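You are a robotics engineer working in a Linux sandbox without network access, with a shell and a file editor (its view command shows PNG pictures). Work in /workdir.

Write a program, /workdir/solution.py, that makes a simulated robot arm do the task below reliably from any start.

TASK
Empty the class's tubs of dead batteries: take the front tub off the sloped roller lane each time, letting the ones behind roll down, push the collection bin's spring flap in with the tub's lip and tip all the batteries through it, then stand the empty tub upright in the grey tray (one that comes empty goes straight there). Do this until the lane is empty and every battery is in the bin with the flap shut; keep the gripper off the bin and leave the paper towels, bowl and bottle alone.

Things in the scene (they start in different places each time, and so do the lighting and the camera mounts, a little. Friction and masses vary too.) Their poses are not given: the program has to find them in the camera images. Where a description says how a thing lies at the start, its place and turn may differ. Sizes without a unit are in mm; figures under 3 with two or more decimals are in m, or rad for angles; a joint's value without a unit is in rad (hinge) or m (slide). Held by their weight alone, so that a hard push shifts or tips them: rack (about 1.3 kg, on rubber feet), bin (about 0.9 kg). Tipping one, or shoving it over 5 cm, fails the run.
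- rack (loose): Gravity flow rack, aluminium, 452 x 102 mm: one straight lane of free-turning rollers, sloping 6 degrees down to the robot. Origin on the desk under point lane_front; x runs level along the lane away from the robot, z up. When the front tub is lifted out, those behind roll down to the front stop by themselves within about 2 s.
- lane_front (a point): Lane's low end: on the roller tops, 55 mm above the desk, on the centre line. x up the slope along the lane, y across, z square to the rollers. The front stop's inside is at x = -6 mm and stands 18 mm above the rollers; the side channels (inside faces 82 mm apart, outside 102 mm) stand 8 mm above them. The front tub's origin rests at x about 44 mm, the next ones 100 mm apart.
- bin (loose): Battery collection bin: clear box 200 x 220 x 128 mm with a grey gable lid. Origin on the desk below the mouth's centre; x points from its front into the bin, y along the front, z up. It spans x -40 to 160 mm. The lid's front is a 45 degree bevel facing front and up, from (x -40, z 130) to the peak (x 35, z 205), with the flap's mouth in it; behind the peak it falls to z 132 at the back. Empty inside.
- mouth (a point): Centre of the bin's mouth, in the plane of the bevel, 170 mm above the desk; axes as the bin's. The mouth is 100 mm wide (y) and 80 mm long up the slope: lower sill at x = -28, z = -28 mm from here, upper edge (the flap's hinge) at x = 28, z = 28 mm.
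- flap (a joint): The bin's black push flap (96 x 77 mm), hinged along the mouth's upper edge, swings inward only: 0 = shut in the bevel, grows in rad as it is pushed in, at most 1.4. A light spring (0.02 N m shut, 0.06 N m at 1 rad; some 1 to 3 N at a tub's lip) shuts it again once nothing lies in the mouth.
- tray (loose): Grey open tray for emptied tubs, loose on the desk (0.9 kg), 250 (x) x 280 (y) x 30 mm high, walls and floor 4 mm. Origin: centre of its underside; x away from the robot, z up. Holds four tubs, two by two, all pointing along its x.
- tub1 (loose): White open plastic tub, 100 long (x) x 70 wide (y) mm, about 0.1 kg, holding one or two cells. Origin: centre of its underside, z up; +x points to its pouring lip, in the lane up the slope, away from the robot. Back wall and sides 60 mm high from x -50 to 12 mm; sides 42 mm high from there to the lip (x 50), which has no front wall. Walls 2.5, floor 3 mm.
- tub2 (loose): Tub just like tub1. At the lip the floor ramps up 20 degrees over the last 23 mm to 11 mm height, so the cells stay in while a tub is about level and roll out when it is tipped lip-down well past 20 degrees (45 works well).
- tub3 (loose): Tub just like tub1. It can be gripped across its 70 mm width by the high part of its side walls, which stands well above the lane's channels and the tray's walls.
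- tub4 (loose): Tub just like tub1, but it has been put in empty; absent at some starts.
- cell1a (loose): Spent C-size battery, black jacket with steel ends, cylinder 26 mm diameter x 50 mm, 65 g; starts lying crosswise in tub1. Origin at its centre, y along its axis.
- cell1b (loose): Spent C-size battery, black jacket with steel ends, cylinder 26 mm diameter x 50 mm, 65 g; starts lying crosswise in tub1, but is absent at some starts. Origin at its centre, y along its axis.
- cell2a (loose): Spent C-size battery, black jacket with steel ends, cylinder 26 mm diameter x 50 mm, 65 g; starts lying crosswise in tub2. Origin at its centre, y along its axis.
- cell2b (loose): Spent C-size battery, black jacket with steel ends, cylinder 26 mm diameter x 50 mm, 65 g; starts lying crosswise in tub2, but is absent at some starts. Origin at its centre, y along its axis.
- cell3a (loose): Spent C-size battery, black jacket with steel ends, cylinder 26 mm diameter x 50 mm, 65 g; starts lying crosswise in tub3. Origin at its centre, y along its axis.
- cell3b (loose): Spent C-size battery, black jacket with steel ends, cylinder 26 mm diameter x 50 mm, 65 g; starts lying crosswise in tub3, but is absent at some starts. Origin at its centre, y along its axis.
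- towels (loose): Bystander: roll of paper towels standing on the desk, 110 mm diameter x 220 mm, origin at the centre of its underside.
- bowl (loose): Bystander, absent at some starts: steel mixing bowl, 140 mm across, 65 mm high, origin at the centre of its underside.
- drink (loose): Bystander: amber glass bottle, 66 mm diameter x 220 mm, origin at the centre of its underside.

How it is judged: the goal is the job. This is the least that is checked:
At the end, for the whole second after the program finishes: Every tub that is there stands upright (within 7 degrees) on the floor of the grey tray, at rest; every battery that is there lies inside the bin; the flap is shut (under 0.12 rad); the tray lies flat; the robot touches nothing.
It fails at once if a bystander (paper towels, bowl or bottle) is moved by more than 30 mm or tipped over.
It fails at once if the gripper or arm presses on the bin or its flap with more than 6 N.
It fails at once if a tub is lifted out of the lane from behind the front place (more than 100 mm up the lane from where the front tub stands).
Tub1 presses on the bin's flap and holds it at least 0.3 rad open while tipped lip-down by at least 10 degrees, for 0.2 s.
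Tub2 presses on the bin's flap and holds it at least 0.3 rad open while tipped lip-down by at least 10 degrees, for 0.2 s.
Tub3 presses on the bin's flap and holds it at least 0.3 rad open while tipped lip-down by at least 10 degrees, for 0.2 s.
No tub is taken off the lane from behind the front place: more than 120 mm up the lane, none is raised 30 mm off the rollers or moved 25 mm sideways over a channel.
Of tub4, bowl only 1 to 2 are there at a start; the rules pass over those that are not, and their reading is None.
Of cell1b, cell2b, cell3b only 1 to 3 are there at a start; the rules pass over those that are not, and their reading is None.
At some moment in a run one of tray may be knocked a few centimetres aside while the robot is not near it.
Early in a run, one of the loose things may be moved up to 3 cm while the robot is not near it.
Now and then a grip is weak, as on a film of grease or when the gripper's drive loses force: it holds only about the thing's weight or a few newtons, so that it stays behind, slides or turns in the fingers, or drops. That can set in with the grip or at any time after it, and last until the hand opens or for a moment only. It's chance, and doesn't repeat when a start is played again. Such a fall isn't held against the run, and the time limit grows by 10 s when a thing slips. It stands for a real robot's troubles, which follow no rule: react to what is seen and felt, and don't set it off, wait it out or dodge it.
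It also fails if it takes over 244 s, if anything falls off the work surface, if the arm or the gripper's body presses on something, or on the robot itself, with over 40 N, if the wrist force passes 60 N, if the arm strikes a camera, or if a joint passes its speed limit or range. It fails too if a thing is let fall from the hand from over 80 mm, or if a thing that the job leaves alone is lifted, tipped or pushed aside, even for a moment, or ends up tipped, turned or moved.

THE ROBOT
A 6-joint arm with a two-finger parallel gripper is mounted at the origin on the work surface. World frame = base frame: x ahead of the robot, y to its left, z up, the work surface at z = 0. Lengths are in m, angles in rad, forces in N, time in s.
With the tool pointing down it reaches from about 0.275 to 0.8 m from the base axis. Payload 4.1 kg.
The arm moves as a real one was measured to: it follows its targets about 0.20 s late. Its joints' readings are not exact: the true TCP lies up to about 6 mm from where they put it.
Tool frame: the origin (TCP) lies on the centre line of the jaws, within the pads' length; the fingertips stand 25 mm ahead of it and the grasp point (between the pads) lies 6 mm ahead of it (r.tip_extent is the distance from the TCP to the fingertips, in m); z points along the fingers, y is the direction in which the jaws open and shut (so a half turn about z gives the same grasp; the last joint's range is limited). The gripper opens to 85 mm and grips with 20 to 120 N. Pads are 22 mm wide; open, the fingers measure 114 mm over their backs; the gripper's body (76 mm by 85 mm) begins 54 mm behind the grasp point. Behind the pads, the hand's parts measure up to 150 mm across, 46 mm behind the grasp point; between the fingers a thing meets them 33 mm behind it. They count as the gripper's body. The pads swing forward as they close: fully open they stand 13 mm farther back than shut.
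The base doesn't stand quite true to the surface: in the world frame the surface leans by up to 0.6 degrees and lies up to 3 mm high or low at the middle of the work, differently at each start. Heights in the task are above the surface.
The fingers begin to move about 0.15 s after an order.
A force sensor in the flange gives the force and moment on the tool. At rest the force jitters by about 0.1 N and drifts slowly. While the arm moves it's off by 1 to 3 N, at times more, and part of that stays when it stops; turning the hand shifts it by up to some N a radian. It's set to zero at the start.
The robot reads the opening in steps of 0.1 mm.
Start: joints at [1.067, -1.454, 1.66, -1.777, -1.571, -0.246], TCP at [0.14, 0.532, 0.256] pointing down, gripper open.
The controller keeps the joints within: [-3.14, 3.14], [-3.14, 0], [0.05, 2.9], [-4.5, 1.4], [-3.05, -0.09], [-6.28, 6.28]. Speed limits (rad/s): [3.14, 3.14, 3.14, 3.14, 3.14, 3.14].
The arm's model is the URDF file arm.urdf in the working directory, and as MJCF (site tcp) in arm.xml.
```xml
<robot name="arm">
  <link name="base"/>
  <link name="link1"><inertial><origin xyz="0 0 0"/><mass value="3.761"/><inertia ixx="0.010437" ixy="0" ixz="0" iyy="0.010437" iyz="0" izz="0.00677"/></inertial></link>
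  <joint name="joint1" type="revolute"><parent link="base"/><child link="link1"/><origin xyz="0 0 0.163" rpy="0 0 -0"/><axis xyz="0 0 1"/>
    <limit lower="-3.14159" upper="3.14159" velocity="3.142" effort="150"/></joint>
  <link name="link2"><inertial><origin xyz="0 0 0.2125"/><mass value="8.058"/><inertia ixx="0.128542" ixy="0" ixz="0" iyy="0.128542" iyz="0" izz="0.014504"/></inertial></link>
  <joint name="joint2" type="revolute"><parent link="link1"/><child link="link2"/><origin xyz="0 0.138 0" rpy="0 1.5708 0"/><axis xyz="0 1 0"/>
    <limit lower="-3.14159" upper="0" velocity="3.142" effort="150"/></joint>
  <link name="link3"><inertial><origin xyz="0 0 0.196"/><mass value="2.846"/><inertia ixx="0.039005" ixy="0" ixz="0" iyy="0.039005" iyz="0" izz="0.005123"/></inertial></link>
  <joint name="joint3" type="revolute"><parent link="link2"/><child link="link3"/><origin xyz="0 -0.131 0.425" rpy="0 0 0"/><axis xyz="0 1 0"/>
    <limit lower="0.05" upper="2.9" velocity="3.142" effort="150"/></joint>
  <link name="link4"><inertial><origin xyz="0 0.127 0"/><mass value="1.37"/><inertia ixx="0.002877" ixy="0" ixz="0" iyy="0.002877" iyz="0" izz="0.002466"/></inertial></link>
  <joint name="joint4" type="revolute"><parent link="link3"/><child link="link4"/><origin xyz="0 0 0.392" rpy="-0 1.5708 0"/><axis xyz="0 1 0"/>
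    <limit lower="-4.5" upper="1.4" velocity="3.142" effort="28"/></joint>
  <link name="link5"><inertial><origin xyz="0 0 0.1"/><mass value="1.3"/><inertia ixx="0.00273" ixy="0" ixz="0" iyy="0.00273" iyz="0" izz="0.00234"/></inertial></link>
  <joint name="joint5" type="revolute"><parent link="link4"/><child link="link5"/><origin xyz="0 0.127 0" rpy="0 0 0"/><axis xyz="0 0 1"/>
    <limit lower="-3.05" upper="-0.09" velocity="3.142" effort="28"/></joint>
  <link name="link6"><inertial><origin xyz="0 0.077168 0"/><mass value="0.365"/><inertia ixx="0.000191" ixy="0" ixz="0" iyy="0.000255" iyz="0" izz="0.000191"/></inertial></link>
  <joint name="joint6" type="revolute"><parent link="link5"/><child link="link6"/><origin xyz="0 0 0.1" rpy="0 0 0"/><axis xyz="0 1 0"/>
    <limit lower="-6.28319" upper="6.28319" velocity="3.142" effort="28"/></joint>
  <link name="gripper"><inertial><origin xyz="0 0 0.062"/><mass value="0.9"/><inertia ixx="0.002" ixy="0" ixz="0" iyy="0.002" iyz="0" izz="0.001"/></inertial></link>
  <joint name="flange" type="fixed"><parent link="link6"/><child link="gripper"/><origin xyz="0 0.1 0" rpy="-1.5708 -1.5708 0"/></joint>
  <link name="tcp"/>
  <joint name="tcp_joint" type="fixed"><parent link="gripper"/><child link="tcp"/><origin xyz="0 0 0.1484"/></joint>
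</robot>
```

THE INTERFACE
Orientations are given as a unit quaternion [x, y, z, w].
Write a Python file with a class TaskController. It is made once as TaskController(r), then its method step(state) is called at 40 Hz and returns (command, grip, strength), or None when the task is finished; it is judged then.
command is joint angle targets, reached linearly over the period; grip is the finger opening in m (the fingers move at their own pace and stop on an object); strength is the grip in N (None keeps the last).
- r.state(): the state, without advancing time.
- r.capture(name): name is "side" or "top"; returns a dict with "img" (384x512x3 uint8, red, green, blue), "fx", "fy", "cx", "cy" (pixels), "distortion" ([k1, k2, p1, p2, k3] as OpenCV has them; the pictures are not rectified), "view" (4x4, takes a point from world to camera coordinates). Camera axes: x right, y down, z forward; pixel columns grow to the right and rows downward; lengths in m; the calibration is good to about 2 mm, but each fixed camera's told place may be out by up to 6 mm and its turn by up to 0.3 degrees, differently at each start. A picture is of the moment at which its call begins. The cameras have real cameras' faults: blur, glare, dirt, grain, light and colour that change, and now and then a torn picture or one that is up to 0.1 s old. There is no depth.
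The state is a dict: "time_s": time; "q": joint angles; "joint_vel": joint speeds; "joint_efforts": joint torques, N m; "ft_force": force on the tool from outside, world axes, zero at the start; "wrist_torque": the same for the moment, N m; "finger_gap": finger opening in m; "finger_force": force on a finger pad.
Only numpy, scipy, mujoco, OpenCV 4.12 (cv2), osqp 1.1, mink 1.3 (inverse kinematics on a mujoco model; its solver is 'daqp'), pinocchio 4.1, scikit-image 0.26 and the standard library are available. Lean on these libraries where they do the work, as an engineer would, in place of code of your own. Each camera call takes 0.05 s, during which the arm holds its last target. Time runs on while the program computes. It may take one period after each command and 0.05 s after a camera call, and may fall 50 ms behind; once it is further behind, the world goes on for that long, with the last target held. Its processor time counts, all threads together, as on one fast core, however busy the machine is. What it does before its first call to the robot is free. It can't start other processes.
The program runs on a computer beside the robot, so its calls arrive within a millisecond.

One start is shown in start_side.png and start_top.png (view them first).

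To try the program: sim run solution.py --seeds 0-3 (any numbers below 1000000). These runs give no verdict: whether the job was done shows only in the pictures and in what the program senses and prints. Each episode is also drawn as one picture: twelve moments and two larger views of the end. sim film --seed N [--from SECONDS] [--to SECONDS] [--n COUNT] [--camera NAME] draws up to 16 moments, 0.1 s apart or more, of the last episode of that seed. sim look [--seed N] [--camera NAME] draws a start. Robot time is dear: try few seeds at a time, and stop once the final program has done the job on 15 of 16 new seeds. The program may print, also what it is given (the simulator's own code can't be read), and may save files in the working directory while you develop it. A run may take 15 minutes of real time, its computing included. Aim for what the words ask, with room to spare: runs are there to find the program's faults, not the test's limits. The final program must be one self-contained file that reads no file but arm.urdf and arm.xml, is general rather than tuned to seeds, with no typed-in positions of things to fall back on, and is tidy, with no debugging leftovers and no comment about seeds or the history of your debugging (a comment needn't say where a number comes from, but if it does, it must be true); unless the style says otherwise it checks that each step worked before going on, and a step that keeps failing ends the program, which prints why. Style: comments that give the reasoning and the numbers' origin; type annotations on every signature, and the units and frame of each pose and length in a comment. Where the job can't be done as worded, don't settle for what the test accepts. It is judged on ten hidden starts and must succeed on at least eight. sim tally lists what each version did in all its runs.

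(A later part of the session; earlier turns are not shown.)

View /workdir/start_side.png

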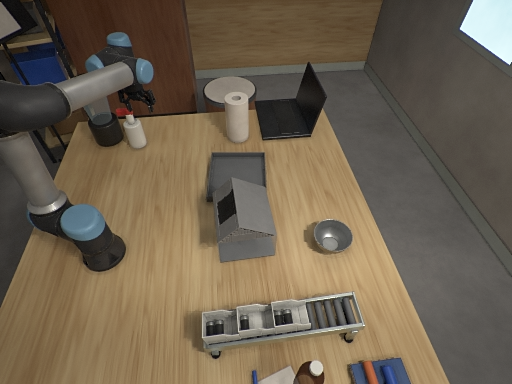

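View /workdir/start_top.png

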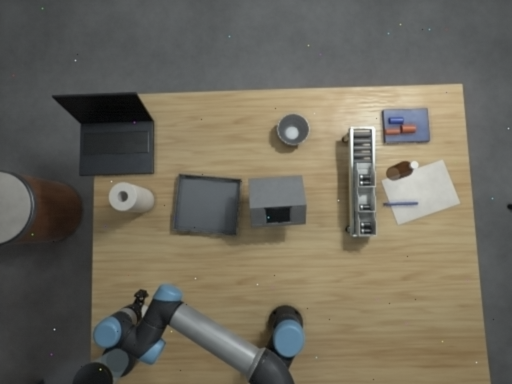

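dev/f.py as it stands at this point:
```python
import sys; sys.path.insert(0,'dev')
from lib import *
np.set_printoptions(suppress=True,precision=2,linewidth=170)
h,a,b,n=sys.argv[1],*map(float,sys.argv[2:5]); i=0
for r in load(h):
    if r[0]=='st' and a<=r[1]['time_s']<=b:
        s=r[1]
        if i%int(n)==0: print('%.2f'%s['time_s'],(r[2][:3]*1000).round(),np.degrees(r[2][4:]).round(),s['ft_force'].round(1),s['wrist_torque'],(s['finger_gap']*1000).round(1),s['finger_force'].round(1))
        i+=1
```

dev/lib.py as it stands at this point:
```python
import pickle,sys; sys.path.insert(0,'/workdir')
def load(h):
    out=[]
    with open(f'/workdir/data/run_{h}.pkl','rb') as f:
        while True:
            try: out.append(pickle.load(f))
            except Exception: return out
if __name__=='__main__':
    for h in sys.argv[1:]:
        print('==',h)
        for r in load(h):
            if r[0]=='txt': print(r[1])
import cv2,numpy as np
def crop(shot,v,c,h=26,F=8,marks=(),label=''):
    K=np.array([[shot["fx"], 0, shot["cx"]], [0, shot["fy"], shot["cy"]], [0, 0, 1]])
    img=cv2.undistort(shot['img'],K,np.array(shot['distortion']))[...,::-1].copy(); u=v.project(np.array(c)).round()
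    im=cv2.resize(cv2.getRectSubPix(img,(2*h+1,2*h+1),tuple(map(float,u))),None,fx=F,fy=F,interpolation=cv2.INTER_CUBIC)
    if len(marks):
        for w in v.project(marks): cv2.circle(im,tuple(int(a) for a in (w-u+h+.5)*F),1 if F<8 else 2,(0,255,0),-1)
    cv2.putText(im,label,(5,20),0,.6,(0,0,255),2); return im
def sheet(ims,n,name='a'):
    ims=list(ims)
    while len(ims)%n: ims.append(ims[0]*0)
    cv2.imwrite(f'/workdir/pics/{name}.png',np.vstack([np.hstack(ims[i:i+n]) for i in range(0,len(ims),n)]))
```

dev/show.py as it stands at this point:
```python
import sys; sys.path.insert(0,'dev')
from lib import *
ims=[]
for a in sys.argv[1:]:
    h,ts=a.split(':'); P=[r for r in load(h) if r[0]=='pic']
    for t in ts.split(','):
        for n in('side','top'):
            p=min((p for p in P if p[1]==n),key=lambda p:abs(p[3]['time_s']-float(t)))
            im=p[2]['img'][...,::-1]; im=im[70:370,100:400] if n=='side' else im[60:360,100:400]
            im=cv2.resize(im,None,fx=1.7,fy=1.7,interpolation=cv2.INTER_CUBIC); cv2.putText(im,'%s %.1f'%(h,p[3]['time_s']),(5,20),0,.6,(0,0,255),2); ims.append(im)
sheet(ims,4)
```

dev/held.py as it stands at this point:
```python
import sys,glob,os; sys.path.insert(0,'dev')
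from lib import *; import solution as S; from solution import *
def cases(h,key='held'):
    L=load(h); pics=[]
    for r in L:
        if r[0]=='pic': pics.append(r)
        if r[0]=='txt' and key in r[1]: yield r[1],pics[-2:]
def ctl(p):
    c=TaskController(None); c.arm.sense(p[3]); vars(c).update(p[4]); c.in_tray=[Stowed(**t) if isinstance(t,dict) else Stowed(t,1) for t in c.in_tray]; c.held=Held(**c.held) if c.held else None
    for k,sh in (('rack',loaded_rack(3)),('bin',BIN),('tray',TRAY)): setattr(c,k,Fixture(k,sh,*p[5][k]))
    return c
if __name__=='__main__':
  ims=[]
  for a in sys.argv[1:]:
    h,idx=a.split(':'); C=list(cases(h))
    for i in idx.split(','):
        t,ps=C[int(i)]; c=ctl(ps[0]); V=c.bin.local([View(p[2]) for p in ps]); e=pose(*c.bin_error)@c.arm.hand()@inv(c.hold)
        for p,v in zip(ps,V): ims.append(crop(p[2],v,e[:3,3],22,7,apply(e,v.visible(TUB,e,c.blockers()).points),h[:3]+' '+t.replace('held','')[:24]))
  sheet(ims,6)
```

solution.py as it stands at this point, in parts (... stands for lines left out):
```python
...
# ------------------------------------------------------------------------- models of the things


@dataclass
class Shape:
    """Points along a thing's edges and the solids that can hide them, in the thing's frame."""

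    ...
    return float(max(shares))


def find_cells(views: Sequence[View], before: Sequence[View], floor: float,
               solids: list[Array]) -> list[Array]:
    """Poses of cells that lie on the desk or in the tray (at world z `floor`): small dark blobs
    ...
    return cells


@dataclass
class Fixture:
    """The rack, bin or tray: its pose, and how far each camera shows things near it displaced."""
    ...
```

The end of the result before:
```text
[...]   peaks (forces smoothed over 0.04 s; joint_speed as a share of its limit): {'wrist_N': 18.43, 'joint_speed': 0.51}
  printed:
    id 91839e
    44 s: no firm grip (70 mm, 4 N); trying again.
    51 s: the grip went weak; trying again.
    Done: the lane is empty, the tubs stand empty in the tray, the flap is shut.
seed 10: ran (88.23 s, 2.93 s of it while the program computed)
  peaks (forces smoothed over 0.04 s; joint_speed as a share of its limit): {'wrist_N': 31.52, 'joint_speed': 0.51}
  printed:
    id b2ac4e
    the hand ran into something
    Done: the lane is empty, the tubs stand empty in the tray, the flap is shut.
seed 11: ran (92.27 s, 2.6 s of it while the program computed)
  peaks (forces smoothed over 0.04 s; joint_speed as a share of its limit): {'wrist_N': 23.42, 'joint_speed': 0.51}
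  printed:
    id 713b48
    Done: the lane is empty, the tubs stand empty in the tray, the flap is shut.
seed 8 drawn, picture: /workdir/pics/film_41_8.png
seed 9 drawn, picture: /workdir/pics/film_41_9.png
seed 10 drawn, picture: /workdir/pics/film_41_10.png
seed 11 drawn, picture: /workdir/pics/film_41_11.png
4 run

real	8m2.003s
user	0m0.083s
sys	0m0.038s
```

```bash
cd /workdir; python dev/f.py 4ffda3 82 85 6; for h in 4ffda3 91839e b2ac4e 713b48; do echo $h $(python dev/lib.py $h | grep DATA); done;  python dev/show.py $(for h in 4ffda3 91839e b2ac4e 713b48; do echo $h:$(python dev/lib.py $h | grep DATA | tail -2| cut -d' ' -f1 | paste -sd,); done); sim film --seed 8 --from 83.5 --n 2
```

View /workdir/pics/a.png

View /workdir/pics/film_41_8.png

```text
82.01 [ 223. -416.   63.] [-10.  11.] [-1.9  5.1 -2.8] [ 1.45  0.52 -0.07] 68.9 91.2
82.16 [ 223. -416.   61.] [-10.  11.] [-1.8  5.7 -3. ] [ 1.45  0.51 -0.07] 68.9 91.2
82.31 [ 223. -416.   58.] [-10.  11.] [-1.7  5.3 -3.5] [ 1.45  0.51 -0.06] 68.9 91.2
82.46 [ 223. -416.   56.] [-10.  11.] [-0.9  5.1 -4.2] [ 1.45  0.5  -0.07] 68.9 91.2
82.61 [ 223. -416.   59.] [-10.  11.] [-2.4  6.7  7.3] [-0.17 -0.33 -0.11] 68.9 92.2
82.76 [ 223. -416.   59.] [-10.  11.] [-1.4  4.3  0.9] [ 0.54 -0.04 -0.04] 68.9 91.8
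82.91 [ 223. -416.   59.] [-10.  11.] [-1.4  5.7 -2.6] [ 1.36  0.45 -0.08] 68.9 91.6
83.06 [ 223. -416.   59.] [-10.  11.] [-1.6  5.5 -2.3] [ 1.23  0.43 -0.08] 78.1 0.0
83.21 [ 223. -416.   59.] [-10.  11.] [-1.4  5.2 -2.2] [ 1.2   0.43 -0.08] 85.0 0.1
83.36 [ 223. -415.   59.] [-10.  11.] [-1.6  5.2 -2.3] [ 1.21  0.42 -0.09] 85.0 0.1
83.51 [ 220. -407.   67.] [-10.  11.] [-1.8  4.8 -2.7] [ 1.19  0.41 -0.09] 85.0 0.1
83.66 [ 216. -396.   76.] [-10.  11.] [-1.6  4.5 -3.5] [ 1.18  0.41 -0.07] 85.0 0.1
83.81 [ 212. -385.   86.] [-10.  11.] [-1.9  4.8 -3.3] [ 1.22  0.41 -0.08] 85.0 0.0
83.96 [ 208. -374.   95.] [-10.  11.] [-1.5  5.2 -2.9] [ 1.22  0.41 -0.06] 85.0 0.0
84.11 [ 204. -363.  105.] [-10.  11.] [-2.1  5.1 -3.6] [ 1.23  0.41 -0.07] 85.0 0.0
84.26 [ 201. -353.  114.] [-10.  11.] [-1.4  4.9 -1.7] [ 1.24  0.42 -0.07] 85.0 0.0
4ffda3 32.8 DATA 59.2 DATA
91839e 34.0 DATA 75.6 DATA 98.6 DATA 128.1 DATA
b2ac4e 32.0 DATA 57.9 DATA 84.8 DATA
713b48 34.8 DATA 59.6 DATA 88.8 DATA
picture: /workdir/pics/part_0_8.png
```

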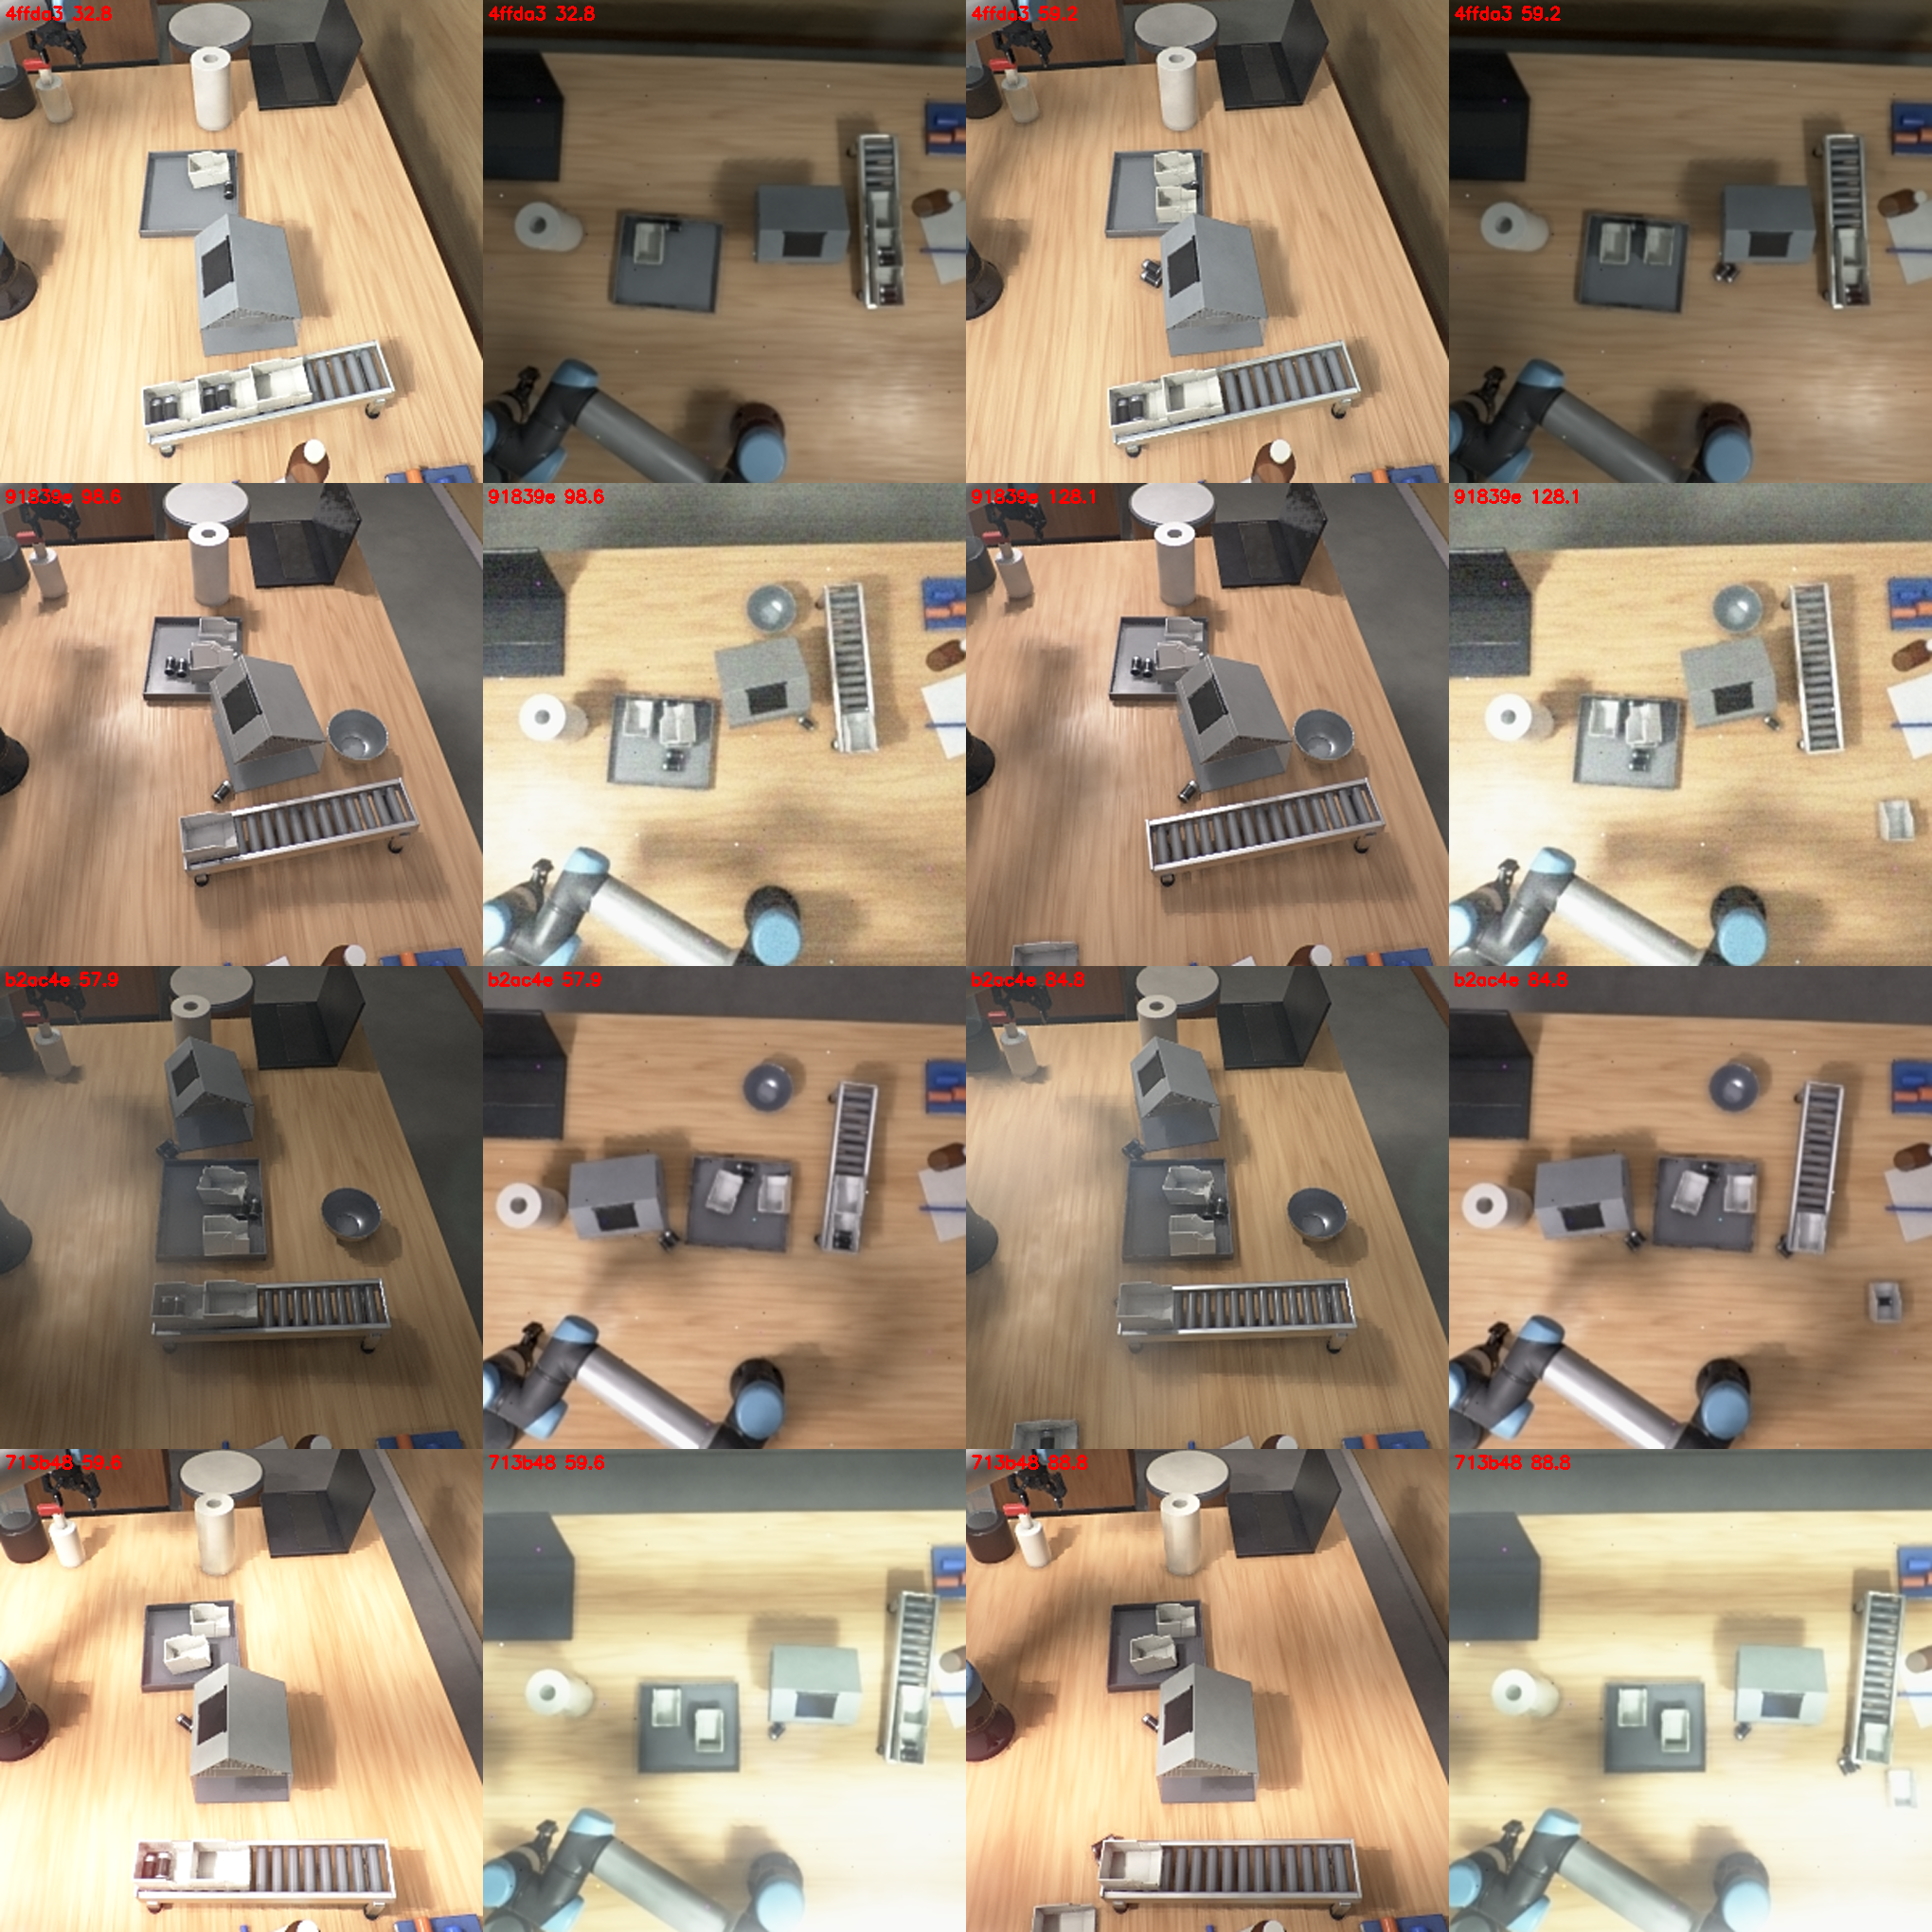

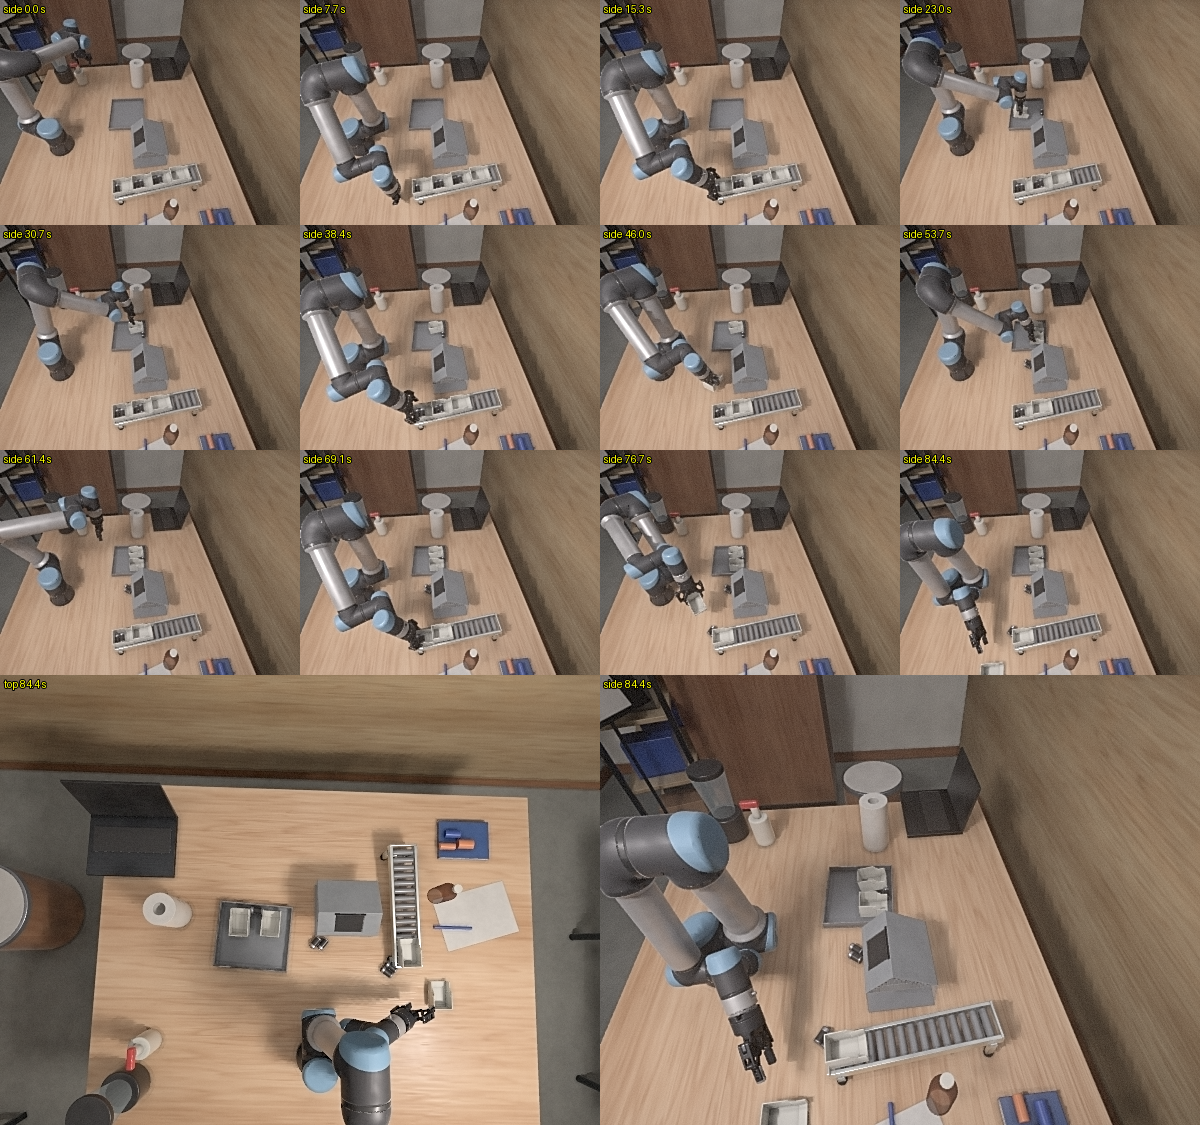

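```bash
cd /workdir; export OMP_NUM_THREADS=1 OPENBLAS_NUM_THREADS=1; python - <<'E'
import sys; sys.path.insert(0,'dev')
from lib import *
print([r[1]['q'].round(2) for r in load('4ffda3') if r[0]=='st'][-1])
for h in '1d9b7b 8a78d3 e83174 a21d8b 2f0c71 e9f982 713b48 b2ac4e 91839e'.split():
    q=np.array([r[1]['q'] for r in load(h) if r[0]=='st']); print(h,q.min(0).round(2),q.max(0).round(2))
s=open('solution.py').read()
i=s.index("def find_cells"); j=s.index("@dataclass\nclass Fixture")
s=s[:i]+'''def cell_contrast(view: View, cells: Array) -> Array:
    """For each pose, how much darker (log units) a cell's jacket is than the darkest of its four
    surroundings. Shadows along a wall fail at their ends; sideways it looks past a second cell."""
    light = cv2.GaussianBlur(view.light, (0, 0), 0.6)

    def level(xs: Numbers, ys: Numbers) -> Array:  # mm, cell frame
        return view.sample(light, carried(cells, lattice(xs, ys, (0,)) * MM)).mean(1)

    along = (-12, -4, 4, 12)
    around = [np.max([level((sign * x,), along) for x in (22, 50)], 0) for sign in (-1, 1)]
    around += [level((-6, 6), (sign * 35,)) for sign in (-1, 1)]
    return np.min(around, 0) - level((-8, 0, 8), along)


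def find_cells(views: Sequence[View], before: Sequence[View], floor: float,
               solids: list[Array]) -> list[Array]:
    """Poses of cells on the desk or in the tray (at about world z `floor`): dark blobs of their
    size that were not there `before`, seen from above and, unless hidden, from the side."""
    side, top = views
    spots = lattice(np.arange(0.1, 0.85, 0.003), np.arange(-0.6, 0.7, 0.003), (floor + 0.013,))
    darkened = top.sample(cv2.GaussianBlur(before[1].light - top.light, (0, 0), 1.5), spots)
    blobs = cv2.morphologyEx(top.light, cv2.MORPH_BLACKHAT, np.ones((21, 21), np.uint8))
    spots = spots[(darkened - np.median(darkened) > 0.25) & (top.sample(blobs, spots) > 0.3)]
    spots = spots[~hidden(spots, top.eye, solids)]
    yaws = np.arange(-90, 90, 10) * DEG
    cells = poses(np.c_[np.repeat(spots, len(yaws), 0), np.zeros((len(spots) * len(yaws), 2)),
                        np.tile(yaws, len(spots))]) if len(spots) else np.zeros((0, 4, 4))
    from_top = cell_contrast(top, cells)
    cells, from_top = cells[from_top > 0.1], from_top[from_top > 0.1]
    from_side = np.where(hidden(cells[:, :3, 3], side.eye, solids), 0.8 * from_top,
                         cell_contrast(side, cells))
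    scores, found = (from_top + from_side) / 2, []
    while len(scores) and scores.max() > CELL_CONTRAST:
        found.append(cells[scores.argmax()])
        trace("cell", coords(found[-1])[[0, 1, 5]] * 1000, from_top[scores.argmax()], from_side[scores.argmax()])
        scores[norm(cells[:, :3, 3] - found[-1][:3, 3], axis=1) < 0.025] = 0
    return found


'''+s[j:]
open('solution.py','w').write(s)
E
cat > dev/t11.py <<'E'
import sys,time; sys.path.insert(0,'dev')
from held import *
np.set_printoptions(suppress=True,precision=0,linewidth=200)
S.CELL_CONTRAST=float(sys.argv[1]); ims=[]
for h,key,idx in (('4ffda3','DATA',(0,1)),('91839e','DATA',(0,3)),('b2ac4e','DATA',(0,2)),('713b48','DATA',(0,2)),('e83174','gather',(0,2)),('a21d8b','gather',(0,))):
  P=[r for r in load(h) if r[0]=='pic']; C=list(cases(h,key))
  for i in idx:
    t,ps=C[i]; c=ctl(ps[0]); views=[View(p[2]) for p in ps]; start=[View(p[2]) for p in P[:2]]
    S.trace=lambda *w:None; c.survey_tray(views,False); out=[]; S.trace=lambda *w:out.append('%s %.2f %.2f'%w[1:])
    solids = c.blockers(but=c.tray) + c.stowed_bodies() + [c.bin.pose @ BIN_BODY, c.rack.pose @ box((-25, -65, 0), (455, 65, 165))]
    t0=time.time(); V=c.tray.local(views); cells=find_cells(V,start,c.desk,solids); print(h,t[:5],'%.1fs'%(time.time()-t0),' | '.join(out))
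    m=np.vstack([apply(x,lattice((-13,13),np.arange(-25,26,5),(0,))*MM) for x in cells]+[np.zeros((1,3))])
    ims.append(crop(ps[1][2],V[1],(.42,.08,0),105,3,m,h+' '+t[:5]))
sheet(ims,4)
E
python dev/t11.py 0.15
```

View /workdir/pics/a.png

```text
[-1.54 -1.37  2.85 -3.9  -1.33 -1.55]
1d9b7b [-1.15 -2.13  0.45 -3.28 -1.98 -2.87] [ 1.07 -0.65  2.61 -0.77 -1.03  0.67]
8a78d3 [-1.25 -2.3   1.34 -2.48 -1.68 -2.87] [ 1.07 -1.    2.47 -0.88 -1.32  0.58]
e83174 [-1.24 -2.25  1.17 -3.21 -1.95 -2.87] [ 1.07 -0.8   2.55 -0.86 -1.32  2.14]
a21d8b [-0.99 -2.13  0.53 -2.83 -1.7  -2.87] [ 1.07 -0.65  2.61 -0.64 -1.29  0.37]
2f0c71 [-1.26 -2.28  1.14 -2.64 -1.72 -2.87] [ 1.07 -0.99  2.55 -0.83 -1.31  0.58]
e9f982 [-1.3  -2.18  0.79 -3.09 -1.88 -3.1 ] [ 1.07 -0.79  2.55 -0.68 -1.08  0.56]
713b48 [-1.57 -2.25  1.11 -2.72 -1.73 -2.87] [ 1.07 -0.81  2.7  -0.97 -1.23  0.51]
b2ac4e [-1.57 -2.25  1.1  -2.67 -1.84 -2.87] [ 1.07 -0.81  2.59 -0.96 -1.28  1.68]
91839e [-1.57 -2.25  1.1  -2.63 -1.81 -2.87] [ 1.07 -0.82  2.48 -0.96 -1.27  1.12]
4ffda3 32.8  0.5s [547. 231. 175.] 0.67 0.59 | [562. 252. 698.] 0.51 0.46 | [  568.   288. -1047.] 0.51 0.43 | [ 565.  363. -698.] 0.30 0.54 | [568. 315. 873.] 0.32 0.41 | [ 343.  381. -698.] 0.23 0.40 | [502. 363. 698.] 0.33 0.26 | [529. 366. 524.] 0.32 0.26 | [328. 123. 873.] 0.30 0.17 | [475. 363. 873.] 0.26 0.21 | [454. 114. 873.] 0.26 0.21 | [ 400.  117. -873.] 0.31 0.12 | [481. 114. 873.] 0.24 0.19 | [ 373.  117. -873.] 0.28 0.12
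4ffda3 59.2  0.7s [ 427.  -12. 1047.] 0.65 0.68 | [559. 246. 873.] 0.66 0.56 | [541. 225. 175.] 0.61 0.49 | [ 511.  234. -873.] 0.60 0.48 | [436.  12. 698.] 0.60 0.48 | [  568.   288. -1047.] 0.52 0.42 | [ 565.  363. -698.] 0.30 0.56 | [ 484.  237. -698.] 0.46 0.37 | [568. 315. 873.] 0.33 0.42 | [ 430.  -39. -873.] 0.37 0.30 | [ 343.  381. -698.] 0.24 0.40 | [331. 276. 698.] 0.27 0.30 | [496. 369. 524.] 0.32 0.25 | [538. 360. 349.] 0.30 0.24 | [ 328.  234. -873.] 0.23 0.31 | [325. 129. 524.] 0.30 0.20 | [  388.   117. -1047.] 0.30 0.13 | [ 568.  222. -873.] 0.32 0.11 | [  361.   120. -1047.] 0.30 0.09 | [367. 393. 175.] 0.19 0.16 | [469. 372. 524.] 0.18 0.15
91839e 34.0  0.2s [ 577.  258. 1396.] 0.52 0.42 | [ 595.  240. -175.] 0.33 0.26 | [580. 312. 524.] 0.31 0.26 | [550. 318. 698.] 0.30 0.21 | [523. 315. 524.] 0.29 0.12
91839e 128.1 0.6s [ 412.  252. -175.] 0.57 0.54 | [382. 429. 698.] 0.31 0.72 | [436. 426. 524.] 0.29 0.71 | [541. 297. 698.] 0.54 0.43 | [463. 423. 524.] 0.26 0.71 | [373. 156. 524.] 0.16 0.80 | [ 409.  429. -698.] 0.26 0.65 | [583. 249. 873.] 0.49 0.39 | [ 427.  147. -698.] 0.22 0.65 | [ 400.  150. -698.] 0.17 0.70 | [346. 159. 524.] 0.18 0.67 | [ 511. -123.  524.] 0.47 0.38 | [  568.   294. -1222.] 0.46 0.37 | [  514.   306. -1047.] 0.45 0.36 | [  433.   234. -1222.] 0.29 0.49 | [592. 285. 524.] 0.35 0.28 | [ 565.  177. -175.] 0.29 0.23 | [  586.   222. -1047.] 0.28 0.23 | [ 487.  303. 1047.] 0.26 0.21 | [496. 417. 873.] 0.24 0.19 | [  394.   270. -1571.] 0.14 0.26 | [ 538.  177. -175.] 0.19 0.15
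b2ac4e 32.0  0.1s [ 565.    6. -524.] 0.86 0.26 | [538.   6. 524.] 0.44 0.02 | [589.  15. 873.] 0.45 -0.05 | [  574.   -18. -1396.] 0.17 0.20
b2ac4e 84.8  0.3s [ 241. -441.  175.] 0.54 0.61 | [580.  30. 349.] 0.55 0.44 | [ 364. -162.  698.] 0.50 0.40 | [ 385.  252. -524.] 0.60 0.23 | [598.  48. 873.] 0.38 0.30 | [ 544.   33. -698.] 0.33 0.26 | [ 403.  234. -873.] 0.37 0.13 | [  610.   189. -1047.] 0.16 0.32 | [ 607.   24. -698.] 0.31 0.14 | [ 514.   51. -873.] 0.13 0.24 | [ 397.  195. -698.] 0.22 0.13
713b48 34.8  0.2s [  463.   165. -1222.] 0.30 0.56 | [  505.   345. -1047.] 0.32 0.25 | [472. 189. 698.] 0.12 0.45 | [ 454.  354. -873.] 0.28 0.22 | [ 391.  360. -698.] 0.13 0.34 | [520. 366. 873.] 0.11 0.35 | [481. 354. 524.] 0.23 0.19 | [526. 270. 698.] 0.20 0.13
713b48 88.8  0.2s [ 397.  -15. -524.] 0.43 0.56 | [ 298. -303.  873.] 0.40 0.32 | [442. 225. 524.] 0.33 0.27 | [ 514.  348. -873.] 0.29 0.23 | [373. 360. 698.] 0.13 0.38 | [328. 360. 524.] 0.10 0.41 | [  472.   213. -1047.] 0.26 0.21 | [487. 351. 524.] 0.25 0.20 | [421. -24.   0.] 0.24 0.19 | [ 454.  354. -873.] 0.23 0.18 | [  415.   225. -1047.] 0.17 0.14 | [ 301.  357. -873.] 0.12 0.19
e83174 61.3  0.2s [358. 525. 873.] 0.25 0.59 | [ 496.  399. -873.] 0.42 0.33 | [523. 396. 698.] 0.41 0.32 | [346. 246. 873.] 0.27 0.45 | [ 574.  516. -698.] 0.27 0.38 | [ 388.  243. -873.] 0.19 0.45 | [ 550.  396. -524.] 0.33 0.26 | [  547.   513. -1047.] 0.31 0.25 | [418. 240. 698.] 0.24 0.19 | [466. 237. 698.] 0.23 0.19 | [  472.   408. -1222.] 0.23 0.18 | [ 550.  237. -873.] 0.22 0.17 | [508. 237. 698.] 0.19 0.15
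e83174 91.4  0.3s [ 340.  519. -698.] 0.25 0.83 | [ 349.  234. -698.] 0.15 0.84 | [ 367.  519. -698.] 0.22 0.72 | [376. 237. 698.] 0.16 0.64 | [499. 396. 349.] 0.42 0.34 | [559. 519. 524.] 0.15 0.58 | [472. 396. 524.] 0.38 0.31 | [ 532.  396. -524.] 0.36 0.29 | [394. 516. 873.] 0.15 0.40 | [  532.   513. -1047.] 0.29 0.23 | [454. 237. 873.] 0.22 0.17 | [ 550.  237. -873.] 0.22 0.17 | [421. 237. 873.] 0.20 0.16 | [508. 237. 873.] 0.20 0.16 | [481. 234. 873.] 0.18 0.14 | [ 556.  471. -873.] 0.10 0.21
a21d8b 91.1  0.4s [538. 201. 524.] 0.29 0.67 | [298. 174. 698.] 0.26 0.50 | [424. 213. 698.] 0.12 0.59 | [532.  27. 698.] 0.41 0.29 | [  298.   120. -1047.] 0.31 0.38 | [298. 147. 873.] 0.42 0.24 | [ 526.  -57. -698.] 0.30 0.34 | [ 532.   54. -698.] 0.34 0.30 | [ 469.  210. -873.] 0.13 0.51 | [532.   0. 524.] 0.35 0.28 | [535.  81. 698.] 0.34 0.28 | [ 535.  141. -698.] 0.33 0.29 | [ 535.  114. -698.] 0.27 0.27 | [529. -27. 524.] 0.27 0.27 | [307. 198. 524.] 0.21 0.30 | [ 538.  168. -524.] 0.25 0.25 | [ 313.   96. -349.] 0.12 0.32 | [ 343.  204. -524.] 0.24 0.19 | [292.   0. 873.] 0.18 0.12
```

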